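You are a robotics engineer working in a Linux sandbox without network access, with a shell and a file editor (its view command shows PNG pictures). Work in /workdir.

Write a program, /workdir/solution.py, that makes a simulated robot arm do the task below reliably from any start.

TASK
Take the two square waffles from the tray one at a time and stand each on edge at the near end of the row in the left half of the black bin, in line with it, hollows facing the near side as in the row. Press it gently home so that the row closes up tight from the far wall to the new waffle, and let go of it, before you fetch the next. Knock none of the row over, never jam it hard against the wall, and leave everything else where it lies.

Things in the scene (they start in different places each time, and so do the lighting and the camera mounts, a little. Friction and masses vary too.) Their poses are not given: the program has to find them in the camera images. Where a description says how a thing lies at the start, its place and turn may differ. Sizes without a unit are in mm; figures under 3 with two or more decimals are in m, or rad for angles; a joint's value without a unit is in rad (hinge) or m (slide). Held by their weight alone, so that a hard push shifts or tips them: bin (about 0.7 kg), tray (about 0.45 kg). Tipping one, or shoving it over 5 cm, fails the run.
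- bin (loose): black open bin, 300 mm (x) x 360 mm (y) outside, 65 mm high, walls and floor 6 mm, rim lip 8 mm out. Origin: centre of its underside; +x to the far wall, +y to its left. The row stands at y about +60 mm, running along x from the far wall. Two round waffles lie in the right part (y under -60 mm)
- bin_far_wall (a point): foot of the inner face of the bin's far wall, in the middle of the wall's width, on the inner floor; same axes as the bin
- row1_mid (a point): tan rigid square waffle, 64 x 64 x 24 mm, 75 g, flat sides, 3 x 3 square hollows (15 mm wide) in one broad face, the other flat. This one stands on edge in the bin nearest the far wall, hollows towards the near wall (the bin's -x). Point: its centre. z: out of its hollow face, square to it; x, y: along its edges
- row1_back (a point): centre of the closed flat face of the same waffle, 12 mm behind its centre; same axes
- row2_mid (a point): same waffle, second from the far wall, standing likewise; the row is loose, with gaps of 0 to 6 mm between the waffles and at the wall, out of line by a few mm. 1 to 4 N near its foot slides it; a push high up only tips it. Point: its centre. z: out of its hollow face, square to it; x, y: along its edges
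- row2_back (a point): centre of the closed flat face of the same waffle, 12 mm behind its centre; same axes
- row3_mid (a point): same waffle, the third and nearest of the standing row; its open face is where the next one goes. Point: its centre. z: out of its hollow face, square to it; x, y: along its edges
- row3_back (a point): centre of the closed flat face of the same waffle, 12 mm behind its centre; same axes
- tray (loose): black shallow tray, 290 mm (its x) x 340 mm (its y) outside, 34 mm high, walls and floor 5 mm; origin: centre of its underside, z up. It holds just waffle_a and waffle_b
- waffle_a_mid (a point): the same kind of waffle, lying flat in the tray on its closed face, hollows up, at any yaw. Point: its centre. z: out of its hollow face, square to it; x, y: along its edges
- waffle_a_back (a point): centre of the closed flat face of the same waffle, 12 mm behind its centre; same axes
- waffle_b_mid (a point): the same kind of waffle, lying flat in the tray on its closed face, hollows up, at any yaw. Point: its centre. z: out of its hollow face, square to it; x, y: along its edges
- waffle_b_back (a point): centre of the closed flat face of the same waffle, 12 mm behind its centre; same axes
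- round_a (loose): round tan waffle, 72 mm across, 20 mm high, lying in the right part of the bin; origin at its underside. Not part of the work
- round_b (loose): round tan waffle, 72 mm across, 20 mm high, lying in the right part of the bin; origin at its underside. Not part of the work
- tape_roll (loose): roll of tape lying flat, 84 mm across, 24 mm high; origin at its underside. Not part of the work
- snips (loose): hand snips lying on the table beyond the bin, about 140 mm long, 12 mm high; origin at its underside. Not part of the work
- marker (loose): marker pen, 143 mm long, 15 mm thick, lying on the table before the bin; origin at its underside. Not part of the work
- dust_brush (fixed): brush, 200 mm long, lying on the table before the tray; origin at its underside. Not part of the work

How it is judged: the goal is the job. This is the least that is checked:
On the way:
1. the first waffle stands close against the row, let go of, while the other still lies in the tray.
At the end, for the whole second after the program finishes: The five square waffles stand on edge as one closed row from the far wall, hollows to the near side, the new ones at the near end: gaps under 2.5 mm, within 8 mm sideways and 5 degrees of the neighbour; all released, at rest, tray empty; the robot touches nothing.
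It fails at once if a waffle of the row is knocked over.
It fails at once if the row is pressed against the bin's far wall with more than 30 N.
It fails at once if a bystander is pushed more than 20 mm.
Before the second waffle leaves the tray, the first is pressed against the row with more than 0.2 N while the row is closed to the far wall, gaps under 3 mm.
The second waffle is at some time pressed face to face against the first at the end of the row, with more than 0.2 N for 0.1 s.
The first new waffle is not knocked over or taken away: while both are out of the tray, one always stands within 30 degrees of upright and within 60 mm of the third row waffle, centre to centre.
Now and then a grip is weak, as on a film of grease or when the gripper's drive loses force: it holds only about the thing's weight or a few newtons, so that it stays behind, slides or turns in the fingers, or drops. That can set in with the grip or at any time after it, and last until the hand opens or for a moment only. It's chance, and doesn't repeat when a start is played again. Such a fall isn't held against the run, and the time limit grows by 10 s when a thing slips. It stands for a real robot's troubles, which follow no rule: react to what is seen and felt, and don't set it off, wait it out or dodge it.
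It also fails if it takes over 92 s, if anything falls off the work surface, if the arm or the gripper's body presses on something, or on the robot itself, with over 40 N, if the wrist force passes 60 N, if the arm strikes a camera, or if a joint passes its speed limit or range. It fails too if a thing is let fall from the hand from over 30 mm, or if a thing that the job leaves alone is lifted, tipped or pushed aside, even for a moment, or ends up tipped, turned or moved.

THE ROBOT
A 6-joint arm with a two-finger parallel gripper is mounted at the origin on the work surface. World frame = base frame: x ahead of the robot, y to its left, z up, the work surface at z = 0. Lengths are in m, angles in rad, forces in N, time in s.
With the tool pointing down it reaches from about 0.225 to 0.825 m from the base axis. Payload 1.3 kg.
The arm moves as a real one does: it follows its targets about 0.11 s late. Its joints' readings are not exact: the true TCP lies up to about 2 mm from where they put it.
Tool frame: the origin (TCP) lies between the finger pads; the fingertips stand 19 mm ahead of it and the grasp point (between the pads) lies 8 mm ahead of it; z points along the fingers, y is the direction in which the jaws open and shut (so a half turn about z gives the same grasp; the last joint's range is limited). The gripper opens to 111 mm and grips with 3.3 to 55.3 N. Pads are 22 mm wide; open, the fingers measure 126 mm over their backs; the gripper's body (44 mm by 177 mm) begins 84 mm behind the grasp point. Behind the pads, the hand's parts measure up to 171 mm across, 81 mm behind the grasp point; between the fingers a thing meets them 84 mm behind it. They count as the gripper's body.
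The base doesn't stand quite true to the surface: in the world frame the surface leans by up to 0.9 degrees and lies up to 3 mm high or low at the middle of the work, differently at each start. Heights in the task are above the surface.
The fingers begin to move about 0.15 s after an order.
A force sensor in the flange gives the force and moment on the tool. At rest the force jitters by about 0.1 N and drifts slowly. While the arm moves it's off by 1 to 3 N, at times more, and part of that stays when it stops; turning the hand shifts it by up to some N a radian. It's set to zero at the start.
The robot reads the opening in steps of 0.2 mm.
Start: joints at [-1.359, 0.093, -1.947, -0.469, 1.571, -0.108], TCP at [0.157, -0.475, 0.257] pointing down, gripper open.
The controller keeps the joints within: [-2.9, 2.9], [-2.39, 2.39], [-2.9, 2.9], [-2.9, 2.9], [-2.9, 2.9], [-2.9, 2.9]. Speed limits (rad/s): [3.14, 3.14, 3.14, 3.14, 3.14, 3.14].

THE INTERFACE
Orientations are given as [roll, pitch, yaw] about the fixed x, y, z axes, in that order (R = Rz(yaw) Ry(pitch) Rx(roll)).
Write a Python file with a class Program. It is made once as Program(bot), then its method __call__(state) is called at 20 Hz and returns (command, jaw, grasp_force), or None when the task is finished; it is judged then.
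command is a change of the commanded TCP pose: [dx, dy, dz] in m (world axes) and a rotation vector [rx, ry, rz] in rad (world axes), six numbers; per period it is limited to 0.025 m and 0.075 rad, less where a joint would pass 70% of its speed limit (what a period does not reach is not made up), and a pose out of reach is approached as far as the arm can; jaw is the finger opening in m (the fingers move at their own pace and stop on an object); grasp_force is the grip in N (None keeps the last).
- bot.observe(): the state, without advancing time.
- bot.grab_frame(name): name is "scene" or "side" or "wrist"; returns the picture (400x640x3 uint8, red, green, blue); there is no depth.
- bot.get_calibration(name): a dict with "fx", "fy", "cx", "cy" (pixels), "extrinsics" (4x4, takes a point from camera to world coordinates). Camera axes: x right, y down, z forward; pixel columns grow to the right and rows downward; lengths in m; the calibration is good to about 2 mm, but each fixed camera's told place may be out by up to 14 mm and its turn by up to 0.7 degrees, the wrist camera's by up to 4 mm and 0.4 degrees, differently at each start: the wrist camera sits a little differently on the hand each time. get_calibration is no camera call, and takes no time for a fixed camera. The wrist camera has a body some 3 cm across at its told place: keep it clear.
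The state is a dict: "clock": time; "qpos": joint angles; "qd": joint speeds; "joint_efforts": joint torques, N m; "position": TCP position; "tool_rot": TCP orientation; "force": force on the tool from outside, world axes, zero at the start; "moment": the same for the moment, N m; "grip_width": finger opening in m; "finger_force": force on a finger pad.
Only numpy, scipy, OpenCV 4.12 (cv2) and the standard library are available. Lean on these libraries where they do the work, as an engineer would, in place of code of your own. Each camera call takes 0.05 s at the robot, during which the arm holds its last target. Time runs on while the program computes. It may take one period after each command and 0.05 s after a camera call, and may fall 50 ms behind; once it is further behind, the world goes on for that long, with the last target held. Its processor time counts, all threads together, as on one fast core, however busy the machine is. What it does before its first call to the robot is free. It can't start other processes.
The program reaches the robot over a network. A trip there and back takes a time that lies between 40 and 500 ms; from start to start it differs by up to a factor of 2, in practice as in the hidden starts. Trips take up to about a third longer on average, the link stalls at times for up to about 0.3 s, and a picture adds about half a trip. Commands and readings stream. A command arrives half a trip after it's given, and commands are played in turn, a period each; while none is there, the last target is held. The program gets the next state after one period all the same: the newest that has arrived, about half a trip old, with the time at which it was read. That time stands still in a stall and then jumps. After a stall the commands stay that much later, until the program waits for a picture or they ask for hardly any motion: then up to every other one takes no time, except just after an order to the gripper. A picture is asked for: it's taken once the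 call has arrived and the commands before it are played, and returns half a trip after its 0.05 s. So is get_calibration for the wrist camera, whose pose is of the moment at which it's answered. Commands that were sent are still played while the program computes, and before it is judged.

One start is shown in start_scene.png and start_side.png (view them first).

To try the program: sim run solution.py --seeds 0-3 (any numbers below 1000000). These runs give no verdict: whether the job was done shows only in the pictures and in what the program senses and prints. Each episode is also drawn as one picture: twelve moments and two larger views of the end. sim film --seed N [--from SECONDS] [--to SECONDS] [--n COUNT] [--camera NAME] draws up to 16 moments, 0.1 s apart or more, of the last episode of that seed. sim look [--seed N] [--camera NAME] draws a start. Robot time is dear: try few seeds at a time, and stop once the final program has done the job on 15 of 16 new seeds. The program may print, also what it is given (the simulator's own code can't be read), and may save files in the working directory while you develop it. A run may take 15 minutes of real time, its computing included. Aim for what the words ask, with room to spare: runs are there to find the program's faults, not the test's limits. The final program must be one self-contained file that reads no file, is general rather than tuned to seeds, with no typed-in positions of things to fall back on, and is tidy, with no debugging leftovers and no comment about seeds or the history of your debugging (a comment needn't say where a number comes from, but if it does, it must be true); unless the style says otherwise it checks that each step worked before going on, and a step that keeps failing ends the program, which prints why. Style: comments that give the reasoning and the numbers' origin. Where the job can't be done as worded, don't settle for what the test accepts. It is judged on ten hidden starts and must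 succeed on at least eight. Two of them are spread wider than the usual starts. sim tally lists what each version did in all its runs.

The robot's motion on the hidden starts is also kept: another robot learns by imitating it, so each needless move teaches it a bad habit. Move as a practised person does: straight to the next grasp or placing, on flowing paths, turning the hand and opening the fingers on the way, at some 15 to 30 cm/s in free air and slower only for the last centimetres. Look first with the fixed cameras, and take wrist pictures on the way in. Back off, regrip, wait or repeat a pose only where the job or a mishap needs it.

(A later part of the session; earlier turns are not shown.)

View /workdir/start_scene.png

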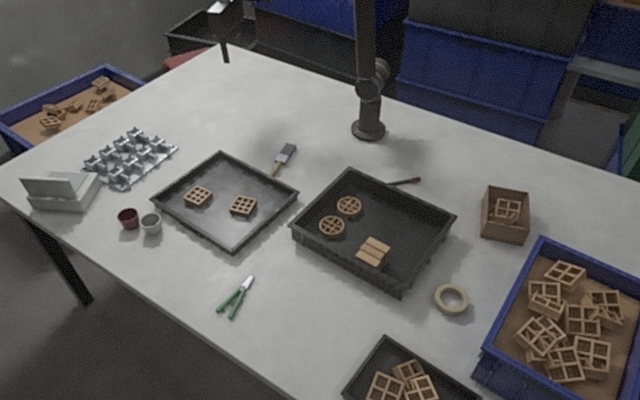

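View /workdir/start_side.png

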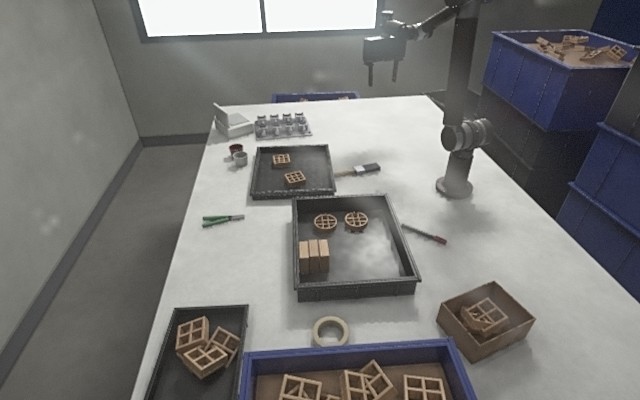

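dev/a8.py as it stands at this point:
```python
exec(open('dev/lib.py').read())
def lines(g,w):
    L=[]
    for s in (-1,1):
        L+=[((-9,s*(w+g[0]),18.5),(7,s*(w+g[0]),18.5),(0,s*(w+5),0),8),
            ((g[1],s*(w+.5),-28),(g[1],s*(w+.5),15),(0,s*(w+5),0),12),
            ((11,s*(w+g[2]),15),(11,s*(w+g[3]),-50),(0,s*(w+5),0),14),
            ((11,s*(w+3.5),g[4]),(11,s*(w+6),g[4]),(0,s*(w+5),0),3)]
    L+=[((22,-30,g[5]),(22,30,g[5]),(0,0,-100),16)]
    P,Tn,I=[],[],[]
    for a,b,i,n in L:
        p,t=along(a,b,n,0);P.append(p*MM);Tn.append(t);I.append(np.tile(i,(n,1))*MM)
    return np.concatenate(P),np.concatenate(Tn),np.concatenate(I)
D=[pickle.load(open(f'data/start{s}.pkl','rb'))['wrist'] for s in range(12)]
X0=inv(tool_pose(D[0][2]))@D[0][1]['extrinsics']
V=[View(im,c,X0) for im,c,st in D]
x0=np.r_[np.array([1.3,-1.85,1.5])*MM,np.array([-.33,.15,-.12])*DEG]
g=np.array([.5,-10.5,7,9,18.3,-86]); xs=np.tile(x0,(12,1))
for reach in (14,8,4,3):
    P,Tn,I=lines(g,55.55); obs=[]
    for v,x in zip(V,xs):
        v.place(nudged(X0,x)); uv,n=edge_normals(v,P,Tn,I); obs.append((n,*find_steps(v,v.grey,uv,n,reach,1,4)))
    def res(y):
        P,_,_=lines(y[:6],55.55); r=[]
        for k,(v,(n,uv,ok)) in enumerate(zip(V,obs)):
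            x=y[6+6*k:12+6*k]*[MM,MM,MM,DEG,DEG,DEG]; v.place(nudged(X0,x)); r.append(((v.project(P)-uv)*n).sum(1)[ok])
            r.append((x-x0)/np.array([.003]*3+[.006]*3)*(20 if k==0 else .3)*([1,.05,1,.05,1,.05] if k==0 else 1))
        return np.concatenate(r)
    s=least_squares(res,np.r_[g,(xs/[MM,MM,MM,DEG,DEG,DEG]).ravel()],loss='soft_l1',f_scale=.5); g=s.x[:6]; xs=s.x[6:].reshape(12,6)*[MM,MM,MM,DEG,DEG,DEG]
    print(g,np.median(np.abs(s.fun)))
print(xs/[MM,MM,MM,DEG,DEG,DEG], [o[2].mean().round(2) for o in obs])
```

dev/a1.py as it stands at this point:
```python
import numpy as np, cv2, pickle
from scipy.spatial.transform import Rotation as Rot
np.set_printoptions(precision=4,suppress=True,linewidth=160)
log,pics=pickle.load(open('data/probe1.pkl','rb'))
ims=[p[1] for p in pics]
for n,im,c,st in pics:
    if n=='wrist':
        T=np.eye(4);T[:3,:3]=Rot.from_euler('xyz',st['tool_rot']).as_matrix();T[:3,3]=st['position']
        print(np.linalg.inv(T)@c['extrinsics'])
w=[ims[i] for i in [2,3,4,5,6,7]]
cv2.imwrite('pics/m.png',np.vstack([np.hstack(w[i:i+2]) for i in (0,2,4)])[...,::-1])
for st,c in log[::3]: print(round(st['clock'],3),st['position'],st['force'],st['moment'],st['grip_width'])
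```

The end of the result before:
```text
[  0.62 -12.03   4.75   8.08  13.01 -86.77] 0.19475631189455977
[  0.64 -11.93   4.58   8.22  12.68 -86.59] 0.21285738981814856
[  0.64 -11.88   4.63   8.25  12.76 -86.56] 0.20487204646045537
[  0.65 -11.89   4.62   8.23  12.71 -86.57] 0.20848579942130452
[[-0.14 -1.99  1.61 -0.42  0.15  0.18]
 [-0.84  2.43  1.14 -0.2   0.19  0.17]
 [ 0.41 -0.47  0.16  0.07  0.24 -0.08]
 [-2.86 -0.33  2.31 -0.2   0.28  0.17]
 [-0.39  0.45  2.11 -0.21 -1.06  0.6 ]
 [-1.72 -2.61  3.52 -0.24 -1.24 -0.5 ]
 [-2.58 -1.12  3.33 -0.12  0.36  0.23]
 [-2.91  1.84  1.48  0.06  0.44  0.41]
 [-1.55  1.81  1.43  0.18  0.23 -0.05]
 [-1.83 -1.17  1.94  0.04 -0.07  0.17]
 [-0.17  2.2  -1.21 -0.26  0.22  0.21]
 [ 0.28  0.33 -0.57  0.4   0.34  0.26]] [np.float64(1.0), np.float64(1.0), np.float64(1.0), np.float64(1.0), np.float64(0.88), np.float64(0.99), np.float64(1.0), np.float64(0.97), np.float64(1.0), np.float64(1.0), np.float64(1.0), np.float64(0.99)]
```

```bash
cd /workdir; cat > dev/a8.py <<'E'
exec(open('dev/lib.py').read())
def lines(g,w):
    L=[]
    for s in (-1,1):
        L+=[((-8,s*(w+g[0]),18.5),(6,s*(w+g[0]),18.5),(0,s*(w+5),0),8),
            ((g[1],s*(w+.5),-26),(g[6],s*(w+.5),14),(0,s*(w+5),0),12),
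            ((11,s*(w+g[2]),12),(11,s*(w+g[3]),-50),(0,s*(w+5),0),14),
            ((11,s*(w+3.7),g[4]),(11,s*(w+5.3),g[4]),(0,s*(w+4.5),0),3)]
    L+=[((22,-30,g[5]),(22,30,g[5]),(0,0,-100),16)]
    P,Tn,I=[],[],[]
    for a,b,i,n in L:
        p,t=along(a,b,n,0);P.append(p*MM);Tn.append(t);I.append(np.tile(i,(n,1))*MM)
    return np.concatenate(P),np.concatenate(Tn),np.concatenate(I)
D=[pickle.load(open(f'data/start{s}.pkl','rb'))['wrist'] for s in range(12)]
X0=inv(tool_pose(D[0][2]))@D[0][1]['extrinsics']
V=[View(im,c,X0) for im,c,st in D]
U=np.array([MM,MM,MM,DEG,DEG,DEG])
x0=np.array([1.3,-1.85,1.5,-.33,.15,-.12])*U
g=np.array([.5,-10.5,7,9,18.3,-86,-10.5]); xs=np.tile(x0,(12,1)); G=len(g)
for reach in (14,10,6,4,3):
    P,Tn,I=lines(g,55.55); obs=[]
    for v,x in zip(V,xs):
        v.place(nudged(X0,x)); uv,n=edge_normals(v,P,Tn,I); obs.append((n,*find_steps(v,v.grey,uv,n,reach,1,4)))
    def res(y):
        P,_,_=lines(y[:G],55.55); r=[]
        for k,(v,(n,uv,ok)) in enumerate(zip(V,obs)):
            x=y[G+6*k:G+6+6*k]*U; v.place(nudged(X0,x)); e=((v.project(P)-uv)*n).sum(1)[ok]; r.append(np.sign(e)*np.sqrt(np.log1p((e/max(.5,reach/4))**2)))
            r.append((x-x0*(k==0))/np.array([.003]*3+[.004]*3)*(100 if k==0 else 1)*([1,.05,1,.05,1,.02] if k==0 else 1))
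        return np.concatenate(r)
    s=least_squares(res,np.r_[g,(xs/U).ravel()]); g=s.x[:G]; xs=s.x[G:].reshape(12,6)*U
    print(g,np.median(np.abs(s.fun)))
print(xs/U, xs.mean(0)/U)
W=[]
P,Tn,I=lines(g,55.55)
for k in (0,4,5):
    v=V[k]; v.place(nudged(X0,xs[k])); big=up(np.clip(D[k][0]*1.6,0,255).astype(np.uint8),4)
    for u in v.project(P): cv2.circle(big,tuple(((u+.5)*4).astype(int)),2,(0,255,0),-1)
    W.append(big[900:1550,300:2200])
cv2.imwrite('pics/m.png',np.vstack(W)[...,::-1])
E
python3 dev/a8.py
```

View /workdir/pics/m.png

```text
[  0.74 -10.57   6.32   9.7   16.04 -85.3  -10.53] 0.09078202769073049
[  0.68 -10.7    6.19   9.61  16.6  -85.27 -10.58] 0.120229176540773
[  0.7  -10.71   6.16   9.56  16.58 -85.24 -10.63] 0.1841554710500955
[  0.73 -10.73   6.15   9.53  16.52 -85.23 -10.66] 0.2600838255474363
[  0.76 -10.75   6.16   9.52  16.43 -85.22 -10.68] 0.3109313737354824
[[ 1.28 -2.03  1.5  -0.36  0.15  0.04]
 [ 0.53  2.84  1.16 -0.1   0.13  0.19]
 [ 2.14 -0.36  0.06  0.09  0.04 -0.1 ]
 [-1.31 -0.24  2.23 -0.15  0.16  0.1 ]
 [-1.32 -0.49  3.15  0.03 -0.11 -0.1 ]
 [-2.97 -0.81  4.33  0.14 -0.31 -0.13]
 [-0.95 -1.15  3.29 -0.1   0.2   0.13]
 [-1.06  1.2   1.24 -0.08  0.23  0.21]
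 [-0.    1.72  1.36  0.16  0.12 -0.13]
 [-0.41 -1.32  1.92  0.05 -0.14  0.05]
 [ 1.43  2.31 -1.34 -0.2   0.1   0.12]
 [ 2.01 -0.43 -0.7   0.24  0.17  0.04]] [-0.05  0.1   1.52 -0.02  0.06  0.04]
```

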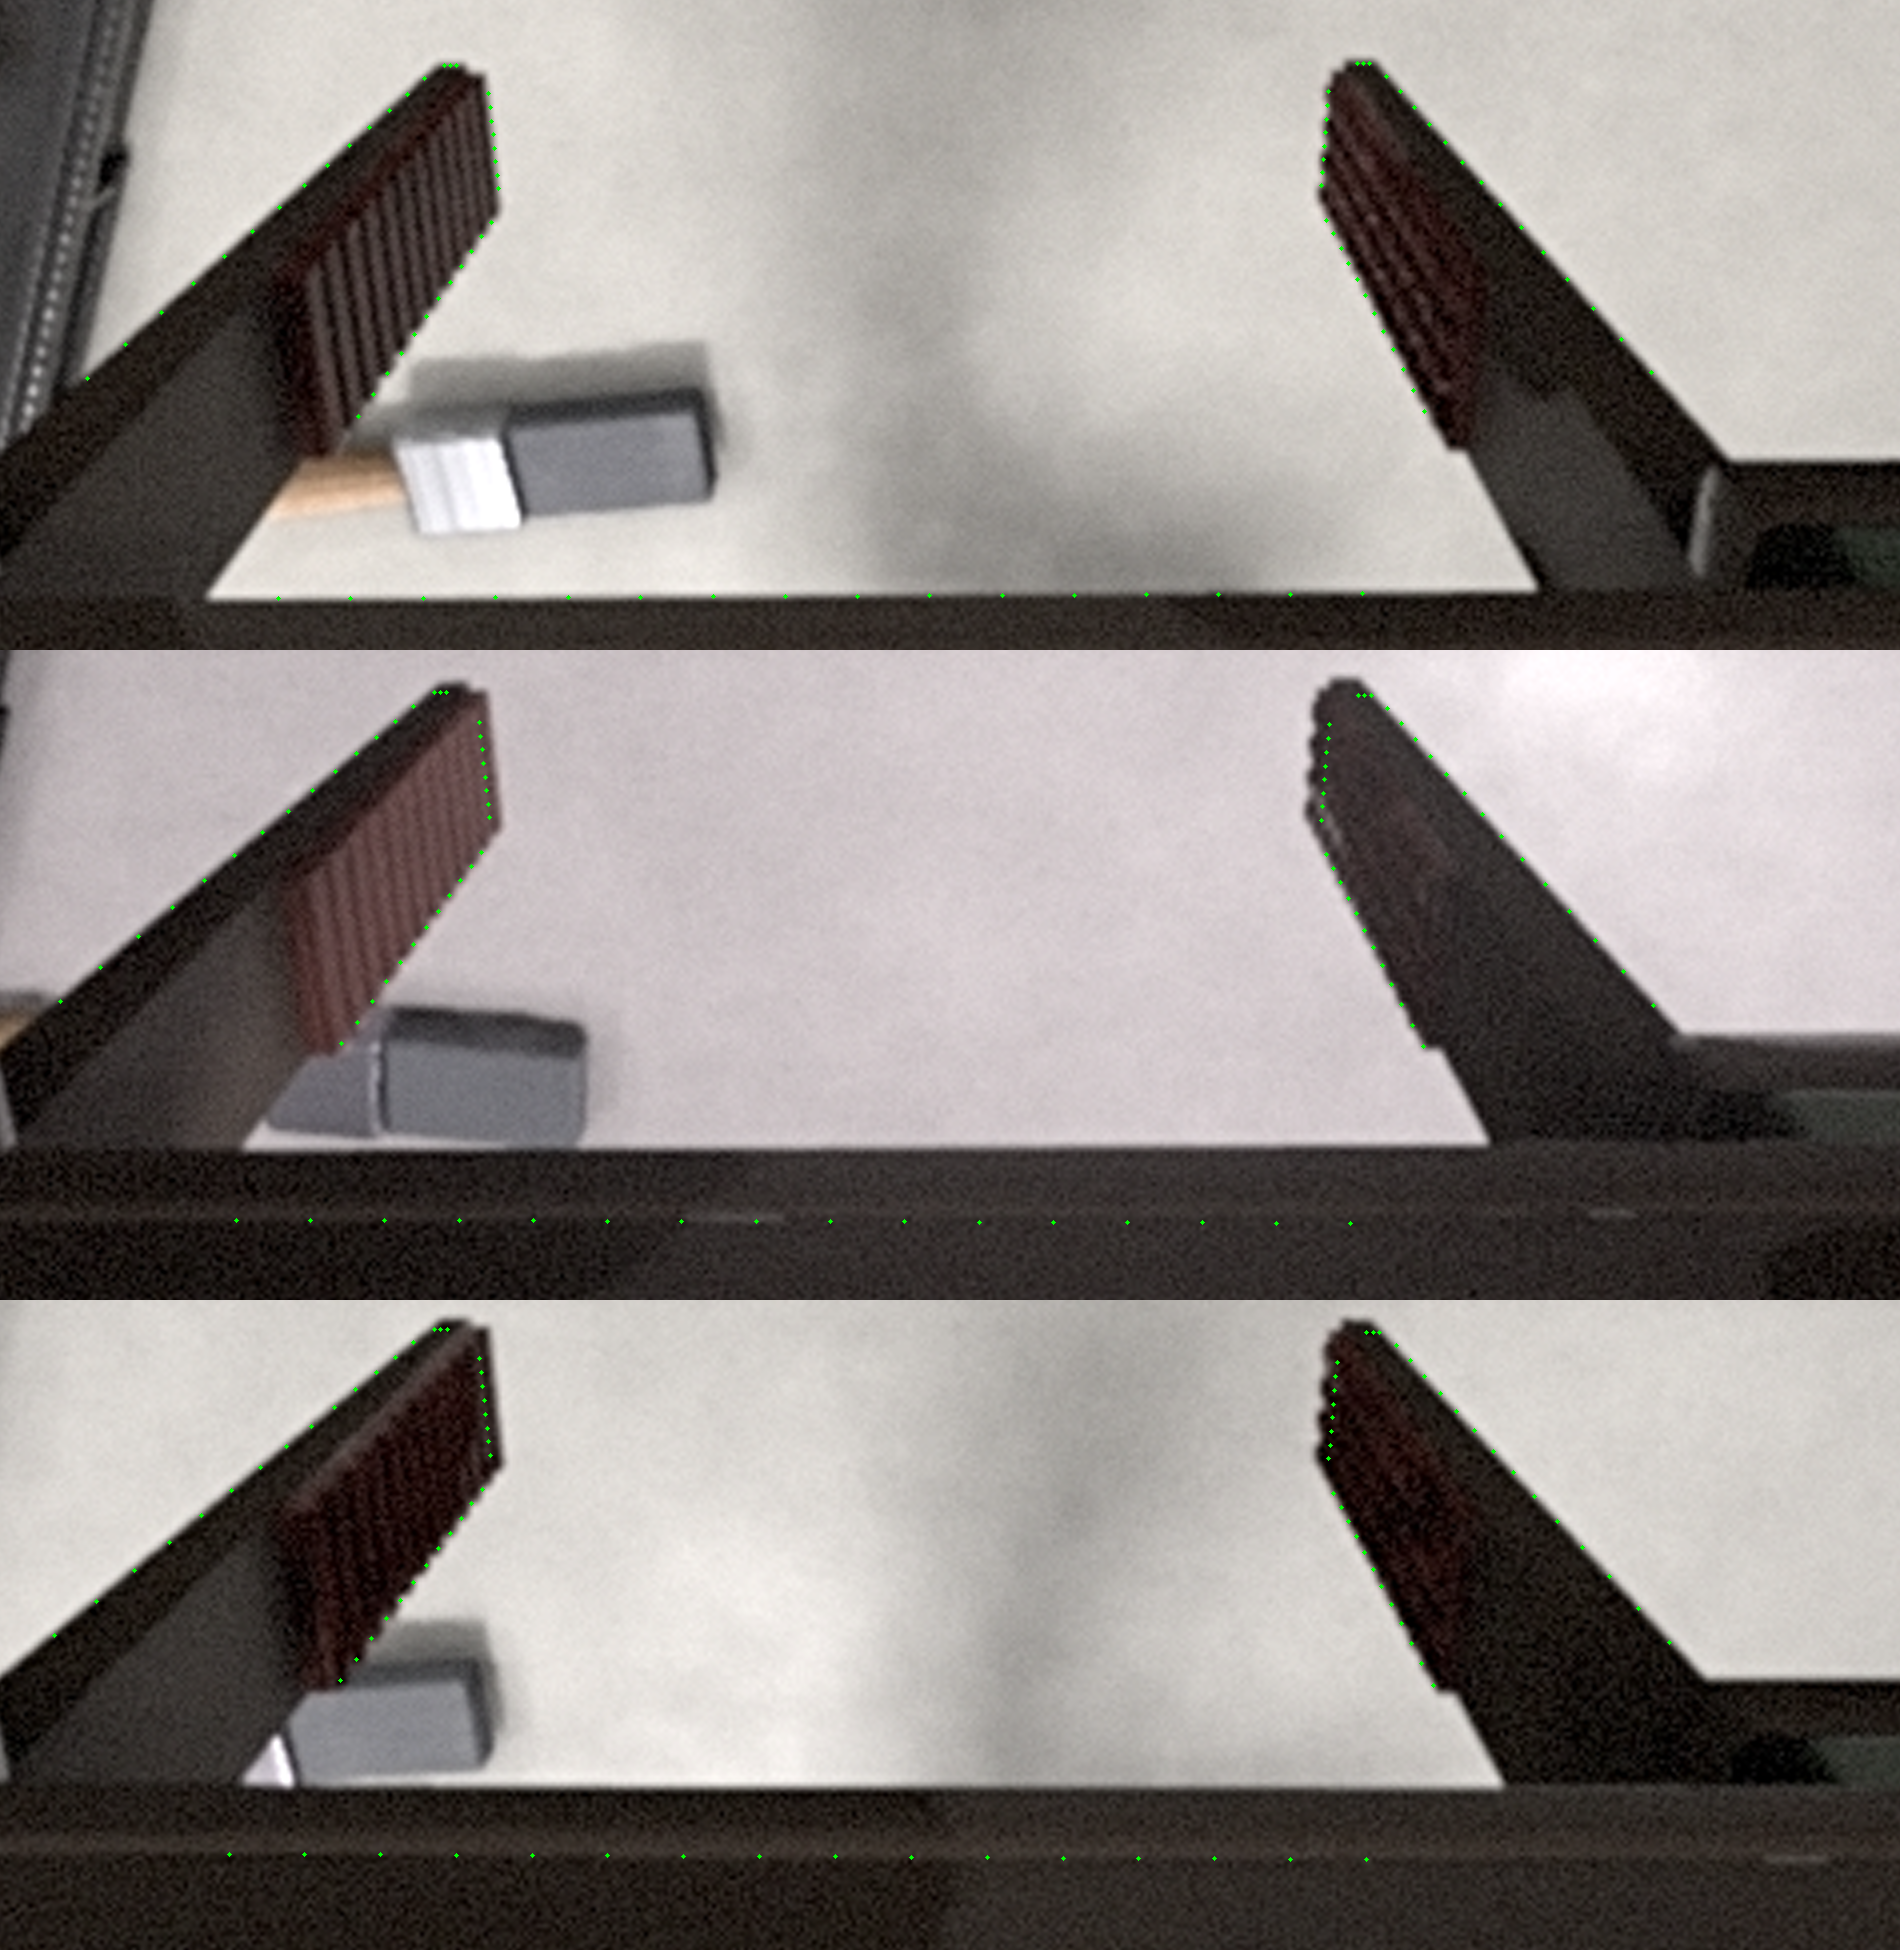

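```bash
cd /workdir; cat > dev/p_models.py <<'E'


# ======================================================================================
# Finding the things
# ======================================================================================

BEVEL = 0.8 * MM   # the waffles' edges are slightly rounded


def calibrate_wrist(view, told, width):
    """The wrist camera's true pose on the hand. The told one is off by more than the fingertips
    clear the tray floor, so the dark outline of the open hand against the table corrects it.
    The outline (mm, tool frame) was measured in wrist pictures after a multi-view calibration."""
    lines = [((22, -30, -85.25), (22, 30, -85.25), (0, 0, -100), 16)]      # edge of the body
    for s in (-1, 1):
        y = width / 2 / MM
        core = (0, s * (y + 4.5), 0)
        lines += [((-8, s * (y + 0.7), 18.5), (6, s * (y + 0.7), 18.5), core, 8),       # pad's tip
                  ((-10.6, s * (y + 0.5), -26), (-10.6, s * (y + 0.5), 14), core, 12),  # pad's side
                  ((11, s * (y + 6.2), 12), (11, s * (y + 9.55), -50), core, 14),       # finger's back
                  ((11, s * (y + 3.7), 16.6), (11, s * (y + 5.3), 16.6), core, 3)]      # finger's tip
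    points, tangents = (np.concatenate(part) for part in
                        zip(*(along(a, b, count, 0) for a, b, _, count in lines)))
    points = points * MM
    inside = np.concatenate([[core] * count for _, _, core, count in lines]) * MM
    view.place(told)

    def match(T, reach):
        uv, n = edge_normals(view, apply(T[0], points), tangents, apply(T[0], inside))
        yield (view, 0, points, n, *find_steps(view, view.grey, uv, n, reach, 1, 8))

    T, quality = fit_edges(lambda x: (told @ inv(nudged(told, x)))[None],
                           [3 * MM] * 3 + [0.25 * DEG] * 3, match, (24, 12, 5, 3))
    return inv(T[0]) @ told if quality[0] > 0.6 else told


def hide_hand(view, tool, width):
    """Marks the pixels that the fingers, their carriages and the gripper's body cover."""
    parts = [[(x, y, z) for x in (-23, 23) for y in (-90, 90) for z in (-84, -100)]]
    for s in (-1, 1):
        y = width / 2 / MM
        parts.append([(x, s * (y + dy), z) for x in (-11, 11)
                      for dy, z in ((0, 19), (7, 19), (0, -76), (12, -76))])
        parts.append([(x, s * (y + dy), z) for x in (-15, 15) for dy in (1, 40) for z in (-66, -85)])
    for part in parts:
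        view.paint(view.hidden, apply(tool, np.array(part) * MM))


def waffle_edges(view, T, body, reach, others=(), solids=()):
    """Outline of one waffle against a background that isn't tan (its inner edges are less exact,
    as their rounding takes the light). others: poses of other waffles; solids: (pose, half) boxes."""
    eye = apply(inv(T), view.eye[None])[0]
    count = int(np.clip(view.f[0] * HALF[0] / np.linalg.norm(eye) / 3, 4, 14))
    points, tangents = [], []
    for k, (i, j) in enumerate(((1, 2), (2, 0), (0, 1))):
        for si, sj in itertools.product((-1, 1), repeat=2):
            if (si * eye[i] > HALF[i]) == (sj * eye[j] > HALF[j]):
                continue   # an outline edge has one face towards the camera and one away
            out, axis = np.zeros(3), np.eye(3)[k]
            out[[i, j]] = si, sj
            middle, normal = out * (HALF - BEVEL), np.zeros(3)
            normal[[i, j]] = middle[j] - eye[j], eye[i] - middle[i]
            middle = middle + BEVEL * np.sign(normal @ out) * normal / np.linalg.norm(normal)
            p, t = along(middle - axis * HALF, middle + axis * HALF,
                         count if k < 2 else max(2, count // 2), 0.08 if k < 2 else 0.2)
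            points.append(p)
            tangents.append(t)
    points = np.concatenate(points)
    world = apply(T, points)
    uv, n = edge_normals(view, world, np.concatenate(tangents) @ T[:3, :3].T, T[:3, 3])
    seen = view.sees(uv + 2 * n) & view.sees(uv - 2 * n)
    beyond = apply(view.camera, 2 * np.column_stack([(uv + 3 * n - view.c) / view.f, np.ones(len(uv))]))
    for other in others:
        seen &= ~blocked(view.eye, world, other, HALF - BEVEL) & ~blocked(view.eye, beyond, other, HALF)
    for solid in solids:
        seen &= ~blocked(view.eye, world, *solid)
    if seen.any():
        yield (view, body, points[seen], n[seen],
               *find_steps(view, view.chroma, uv[seen], n[seen], reach, -1, 2.5))


def rim_edges(view, T, body, reach, half, high, lip):
    """Outline of a black container against the table: the lip of the sides that face away from
    the camera, the foot of those that face it."""
    eye = apply(inv(T), view.eye[None])[0]
    points, tangents = [], []
    for k, s in itertools.product((0, 1), (-1, 1)):
        foot = (s * eye[k] - half[k]) * high > 2 * lip * eye[2]
        a = np.append(half, 0) if foot else np.append(half + lip, high)
        a[k] *= s
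        b = a.copy()
        b[1 - k] *= -1
        if foot or s * eye[k] < half[k]:
            p, t = along(a, b, 24, 0.05)
            points.append(p)
            tangents.append(t)
    points = np.concatenate(points)
    uv, n = edge_normals(view, apply(T, points), np.concatenate(tangents) @ T[:3, :3].T,
                         T[:3, 3] + UP * high / 2)
    seen = view.sees(uv + 3 * n) & view.sees(uv - 3 * n)
    if seen.any():
        yield (view, body, points[seen], n[seen],
               *find_steps(view, view.grey, uv[seen], n[seen], reach, 1, 8))


BIN = (BIN_HALF, BIN_HIGH, BIN_LIP)
TRAY = (TRAY_HALF, TRAY_HIGH, TRAY_LIP)


def flat_move(T, x):
    """T moved by x = (dx, dy, dz, dyaw)."""
    return nudged(T, [x[0], x[1], x[2], 0, 0, x[3]])


def fit_container(view, T, shape, shift, yaw, reaches):
    fitted, quality = fit_edges(lambda x: flat_move(T, x)[None], [shift, shift, MM / 10, yaw],
                                lambda P, reach: rim_edges(view, P[0], 0, reach, *shape), reaches)
    return fitted[0], quality[0]


def find_containers(view):
    """Bin and tray in a fixed camera's picture. The picture is laid onto planes at two heights: what
    is dark in both is a container's footprint, what is tan in both is as tall as the row."""
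    cell, size = 6 * MM, 300   # a map of all the arm can reach, with the base in the middle
    axis = (np.arange(size) - size / 2) * cell
    ground = np.stack([*np.meshgrid(axis, axis), np.zeros((size, size))], -1)

    def prism(image, *heights):
        return np.minimum(*(sample(image, view.project(ground + z * UP)) for z in heights))

    radius = np.hypot(ground[..., 0], ground[..., 1])
    table = np.percentile(sample(view.grey, view.project(ground))[(radius < 0.7) & (ground[..., 0] > 0.1)], 70)
    dark = np.clip((0.8 * table - view.grey) / (0.25 * table), 0, 1).astype(np.float32)
    tan = view.tan.astype(np.float32)

    def mean(image, half):
        return cv2.blur(image, tuple(int(v) for v in 2 * np.round(np.array(half) / cell) + 1))

    def search(half, high, yaws, content, content_score, allowed):
        footprint, best = prism(dark, 0, high), (-np.inf, None)
        for yaw in yaws:
            M = cv2.getRotationMatrix2D((size / 2, size / 2), yaw / DEG, 1)
            d, c, ok = (cv2.warpAffine(image, M, (size, size)) for image in (footprint, content, allowed))
            inner, rim, outer = (mean(d, half + grow) * np.prod(half + grow) for grow in (-0.024, 0, 0.024))
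            score = ((2 * rim - inner - outer) / (0.024 * half.sum()) + content_score(c)) * ok
            row, col = np.unravel_index(np.argmax(score), score.shape)
            if score[row, col] > best[0]:
                best = (score[row, col], pose(turn(2, yaw) @ [axis[col], axis[row], 0], turn(2, yaw)))
        return best[1]

    in_reach = ((radius > 0.25) & (radius < 0.8) & (ground[..., 0] > 0)).astype(np.float32)
    to_row = np.round(np.array([ROW_Y, FAR_WALL - 1.5 * (THICK + ROW_GAP)]) / cell).astype(int)
    bin_ = search(BIN_HALF, BIN_HIGH, np.arange(-48, 49, 4) * DEG, prism(tan, 50 * MM, 70 * MM),
                  lambda c: np.minimum(np.roll(mean(c, [0.04, 0.04]), -to_row, (0, 1)), 0.5), in_reach)
    off_bin = np.abs(apply(inv(bin_), ground)[..., :2]) > BIN_HALF + 0.8 * TRAY_HALF.min()
    tray = search(TRAY_HALF, TRAY_HIGH, np.arange(-90, 90, 4) * DEG, prism(tan, 15 * MM, 25 * MM),
                  lambda c: np.minimum(5 * mean(c, TRAY_HALF - 0.02), 0.3), in_reach * off_bin.any(-1))
    return (fit_container(view, bin_, BIN, 0.02, 4 * DEG, (8, 4, 2)),
            fit_container(view, tray, TRAY, 0.02, 4 * DEG, (8, 4, 2)))


def best_cover(view, evidence, shapes, centre, radius):
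    """Slides the silhouette of each shape (points about its centre) over an evidence image (positive
    where it should lie) within `radius` of `centre`. Returns (score, shape index, pixel) sorted best
    first; the score is the evidence covered, in units of a waffle's broad face."""
    per_metre = view.f[0] / apply(view.to_camera, centre[None])[0, 2]
    scale = min(1.0, 500 / per_metre)   # 2 mm a cell is fine enough to start the edge fit
    middle = view.project(centre)
    hulls = [(view.outline(centre + shape) - middle) * scale for shape in shapes]
    pad = int(max(np.abs(hull).max() for hull in hulls)) + 2
    span = pad + int(radius * per_metre * scale)
    M = np.column_stack([np.eye(2) * scale, span - middle * scale])
    patch = cv2.warpAffine(evidence, M, (2 * span + 1, 2 * span + 1))
    results = []
    for index, hull in enumerate(hulls):
        stamp = np.zeros((2 * pad + 1, 2 * pad + 1), np.float32)
        cv2.fillConvexPoly(stamp, np.round((hull + pad) * 8).astype(np.int32), 1, shift=3)
        _, score, _, at = cv2.minMaxLoc(cv2.matchTemplate(patch, stamp, cv2.TM_CCORR))
        results.append((score / (2 * HALF[0] * per_metre * scale) ** 2, index,
                        middle + (np.array(at) + pad - span) / scale))
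    return sorted(results, key=lambda result: -result[0])


def tan_evidence(view, explained=()):
    """+1 on tan pixels, -1 on others; 0 under the hand and on the silhouettes of known things."""
    evidence = np.where(view.tan, 1, -1).astype(np.float32)
    evidence[view.hidden > 0] = 0
    for points in explained:
        view.paint(evidence, points, 0)
    return evidence


def find_flat_waffle(view, evidence, centre, radius, others=(), solids=(), free_height=0.1 * MM):
    """A waffle lying hollows up at the height of `centre`. Returns its pose and the fit's quality."""
    turns = turn(2, np.arange(0, 90, 10) * DEG)
    score, index, pixel = best_cover(view, evidence, corners(HALF) @ np.swapaxes(turns, 1, 2), centre, radius)[0]
    T = pose(view.at_height(pixel, centre[2]), turns[index])
    reaches = (8, 4, 3) if np.linalg.norm(view.eye - centre) < 0.6 else (3, 2)
    fitted, quality = fit_edges(lambda x: flat_move(T, x)[None], [0.01, 0.01, free_height, 0.2],
                                lambda P, reach: waffle_edges(view, P[0], 0, reach, others, solids), reaches)
    return fitted[0], quality[0] * (score > 0.35)


DISC = np.array([(ROUND_RADIUS * np.cos(a), ROUND_RADIUS * np.sin(a), z)
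                 for a in np.arange(0, 360, 22.5) * DEG for z in (-ROUND_HIGH / 2, ROUND_HIGH / 2)])


def only_inside(view, evidence, T, low, high):
    """The evidence within the silhouette of the box low..high in the frame T, and -1 elsewhere."""
    box = apply(T, np.array(list(itertools.product(*zip(low, high)))))
    return np.where(view.paint(np.zeros_like(view.hidden), box), evidence, -1).astype(np.float32)


def survey(view):
    """First look, with a fixed camera: bin, tray, the two waffles, the row and the round waffles."""
    (bin_, bin_quality), (tray, tray_quality) = find_containers(view)
    if min(bin_quality, tray_quality) < 0.35:
        raise Failure("cannot make out the bin and the tray")
    evidence = tan_evidence(view)
    in_tray = only_inside(view, evidence, tray, [*-TRAY_HALF, TRAY_WALL], [*TRAY_HALF, TRAY_WALL + THICK])
    waffles = []
    for _ in range(2):
        T, quality = find_flat_waffle(view, in_tray, tray[:3, 3] + UP * (TRAY_WALL + HALF[2]), 0.2, waffles)
        if quality < 0.3:
            raise Failure("cannot find two waffles in the tray")
        waffles.append(T)
        view.paint(in_tray, apply(T, corners(HALF)), -1)
    in_right = only_inside(view, evidence, bin_, [*-BIN_HALF, BIN_WALL], [BIN_HALF[0], -0.03, BIN_WALL + ROUND_HIGH])
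    centre = apply(bin_, np.array([[0, -0.11, BIN_WALL + ROUND_HIGH / 2]]))[0]
    rounds = []
    for _ in range(2):
        rounds.append(view.at_height(best_cover(view, in_right, [DISC], centre, 0.16)[0][2], centre[2]))
        view.paint(in_right, rounds[-1] + DISC, -1)
    row = [pose([FAR_WALL - (k + 1) * (THICK + ROW_GAP) + HALF[2], ROW_Y, BIN_WALL + HALF[0]], STANDING)
           for k in range(3)]
    return bin_, tray, waffles, [apply(inv(bin_), p[None])[0] for p in rounds], row


class Failure(Exception):
    """The job cannot go on; the message says why."""
E
cat > dev/a9.py <<'E'
exec(open('dev/lib.py').read())
import time
yaw=lambda T:round(np.arctan2(T[1,0],T[0,0])/DEG,1)
S=[]
for s in range(12):
    d=pickle.load(open(f'data/start{s}.pkl','rb'))
    im,c,st=d['wrist']; X0=inv(tool_pose(st))@c['extrinsics']; t=time.process_time(); X=calibrate_wrist(View(im,c,X0),X0,st['grip_width']); t=time.process_time()-t
    print(s,'he',(X-X0)[:3,3]*1000,Rotation.from_matrix(X[:3,:3]@X0[:3,:3].T).as_rotvec()/DEG,round(t,3))
    for cam in ('scene','side'):
        im,c,st=d[cam]; t=time.process_time(); v=View(im,c,c['extrinsics'])
        try: b,tr,W,Rn,row=survey(v)
        except Failure as e: print('   ',cam,e); continue
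        t=time.process_time()-t
        print('   ',cam,'bin',b[:2,3]*1000,yaw(b),'tray',tr[:2,3]*1000,yaw(tr),[(w[:2,3].round(3)*1000,yaw(w)) for w in W],[q[1].round(2) for q in find_containers(v)],round(t,2))
        if cam=='scene':
            o=draw(up(im,2),v,[(w,HALF) for w in W]+[(b@r,HALF) for r in row]+[(b@pose(r),np.array([36,36,10])*MM) for r in Rn]+[(shifted(b,UP*.065),np.array([.158,.188,0])),(shifted(tr,UP*.034),np.array([.151,.176,0]))],2)
            S.append(o[240:660,270:930])
cv2.imwrite('pics/m.png',np.vstack([np.hstack(S[i:i+3]) for i in (0,3,6,9)])[...,::-1])
E
python3 dev/a9.py
```

View /workdir/pics/m.png

```text
0 he [ 1.01 -1.25  1.68] [-0.23  0.18  0.28] 0.063
    scene bin [436.5  180.04] -5.4 tray [ 508.95 -223.02] -2.2 [(array([ 533., -135.]), np.float64(68.6)), (array([ 436., -307.]), np.float64(26.2))] [np.float64(0.79), np.float64(0.78)] 0.7
    side bin [457.49 184.9 ] -4.9 tray [ 526.14 -188.12] -1.2 [(array([ 552., -116.]), np.float64(69.1)), (array([ 457., -283.]), np.float64(6.7))] [np.float64(0.56), np.float64(0.57)] 0.6
1 he [0.41 2.84 1.08] [-0.11  0.2   0.2 ] 0.045
    scene bin [556.53 249.14] 5.4 tray [ 550.25 -202.13] 5.1 [(array([ 582., -148.]), np.float64(5.8)), (array([ 572., -264.]), np.float64(79.2))] [np.float64(0.68), np.float64(0.73)] 0.51
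    side cannot find two waffles in the tray
2 he [ 2.08 -0.37  0.  ] [ 0.1   0.09 -0.1 ] 0.051
    scene bin [476.2 143.4] -4.4 tray [ 563.56 -232.86] -3.0 [(array([ 484., -160.]), np.float64(6.7)), (array([ 493., -320.]), np.float64(7.5))] [np.float64(0.5), np.float64(0.48)] 0.53
    side bin [488.77 144.41] -4.8 tray [ 574.   -218.75] -1.0 [(array([ 498., -156.]), np.float64(1.6)), (array([ 503., -314.]), np.float64(3.6))] [np.float64(0.51), np.float64(0.51)] 0.52
3 he [-1.43 -0.26  2.19] [-0.15  0.22  0.1 ] 0.044
    scene bin [555.77 215.73] -1.3 tray [ 586.2  -200.27] -11.7 [(array([ 584., -123.]), np.float64(43.2)), (array([ 509., -248.]), np.float64(65.1))] [np.float64(0.57), np.float64(0.65)] 0.52
    side bin [551.28 210.26] -1.6 tray [ 574.4  -213.43] -12.5 [(array([ 577., -141.]), np.float64(45.1)), (array([ 500., -267.]), np.float64(68.4))] [np.float64(0.8), np.float64(0.71)] 0.49
4 he [-1.74  0.13 -2.13] [-0.11  0.07  0.28] 0.045
    scene bin [502.35 179.23] -4.7 tray [ 563.4  -294.79] 85.9 [(array([ 559., -309.]), np.float64(85.3)), (array([ 490., -176.]), np.float64(23.6))] [np.float64(0.55), np.float64(0.62)] 0.52
    side cannot find two waffles in the tray
5 he [-3.64 -0.6  -0.98] [0.07 0.08 0.02] 0.046
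    scene bin [475.98 247.36] -0.8 tray [ 591.05 -227.43] -3.9 [(array([ 561., -129.]), np.float64(15.8)), (array([ 546., -310.]), np.float64(64.9))] [np.float64(0.97), np.float64(0.94)] 0.48
    side bin [477.6  255.53] -1.5 tray [ 588.7  -207.34] -4.3 [(array([ 564., -107.]), np.float64(10.8)), (array([ 545., -279.]), np.float64(-9.1))] [np.float64(0.67), np.float64(0.54)] 0.54
6 he [-1.04 -1.15  3.25] [-0.09  0.26  0.13] 0.05
    scene bin [517.43 193.78] -0.7 tray [ 595.54 -255.  ] -16.1 [(array([ 638., -192.]), np.float64(48.8)), (array([ 608., -367.]), np.float64(49.5))] [np.float64(0.99), np.float64(0.93)] 0.49
    side bin [506.5  200.45] -1.7 tray [ 578.07 -247.07] -17.4 [(array([ 624., -189.]), np.float64(47.5)), (array([ 591., -362.]), np.float64(65.6))] [np.float64(0.85), np.float64(0.81)] 0.5
7 he [-1.2   1.22  1.21] [-0.06  0.3   0.22] 0.054
    scene bin [534.46 165.76] -3.0 tray [ 461.75 -276.89] 9.8 [(array([ 388., -208.]), np.float64(72.4)), (array([ 407., -374.]), np.float64(78.0))] [np.float64(0.96), np.float64(0.66)] 0.5
    side cannot find two waffles in the tray
8 he [-0.14  1.67  1.34] [ 0.16  0.19 -0.14] 0.046
    scene cannot find two waffles in the tray
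    side cannot find two waffles in the tray
9 he [-0.47 -1.24  1.86] [ 0.06 -0.1   0.07] 0.041
    scene bin [494.54 285.88] 3.1 tray [ 558.09 -170.5 ] 6.4 [(array([ 594., -251.]), np.float64(60.2)), (array([ 495., -128.]), np.float64(18.0))] [np.float64(0.96), np.float64(0.72)] 0.51
    side bin [508.36 294.96] 4.0 tray [ 571.13 -144.97] 6.8 [(array([ 506., -101.]), np.float64(6.0)), (array([ 603., -221.]), np.float64(69.0))] [np.float64(0.67), np.float64(0.65)] 0.52
10 he [ 1.27  2.28 -1.39] [-0.2   0.18  0.11] 0.053
    scene bin [540.3  222.41] -3.9 tray [ 515.55 -226.59] 11.5 [(array([ 467., -174.]), np.float64(48.1)), (array([ 470., -306.]), np.float64(76.8))] [np.float64(0.91), np.float64(0.73)] 0.6
    side cannot find two waffles in the tray
11 he [ 1.9  -0.38 -0.7 ] [0.25 0.23 0.06] 0.045
    scene cannot make out the bin and the tray
    side cannot find two waffles in the tray
Traceback (most recent call last):
  File "/workdir/dev/a9.py", line 18, in <module>
    cv2.imwrite('pics/m.png',np.vstack([np.hstack(S[i:i+3]) for i in (0,3,6,9)])[...,::-1])
                             ~~~~~~~~~^^^^^^^^^^^^^^^^^^^^^^^^^^^^^^^^^^^^^^^^^^
ValueError: all the input array dimensions except for the concatenation axis must match exactly, but along dimension 1, the array at index 0 has size 1980 and the array at index 3 has size 660
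```

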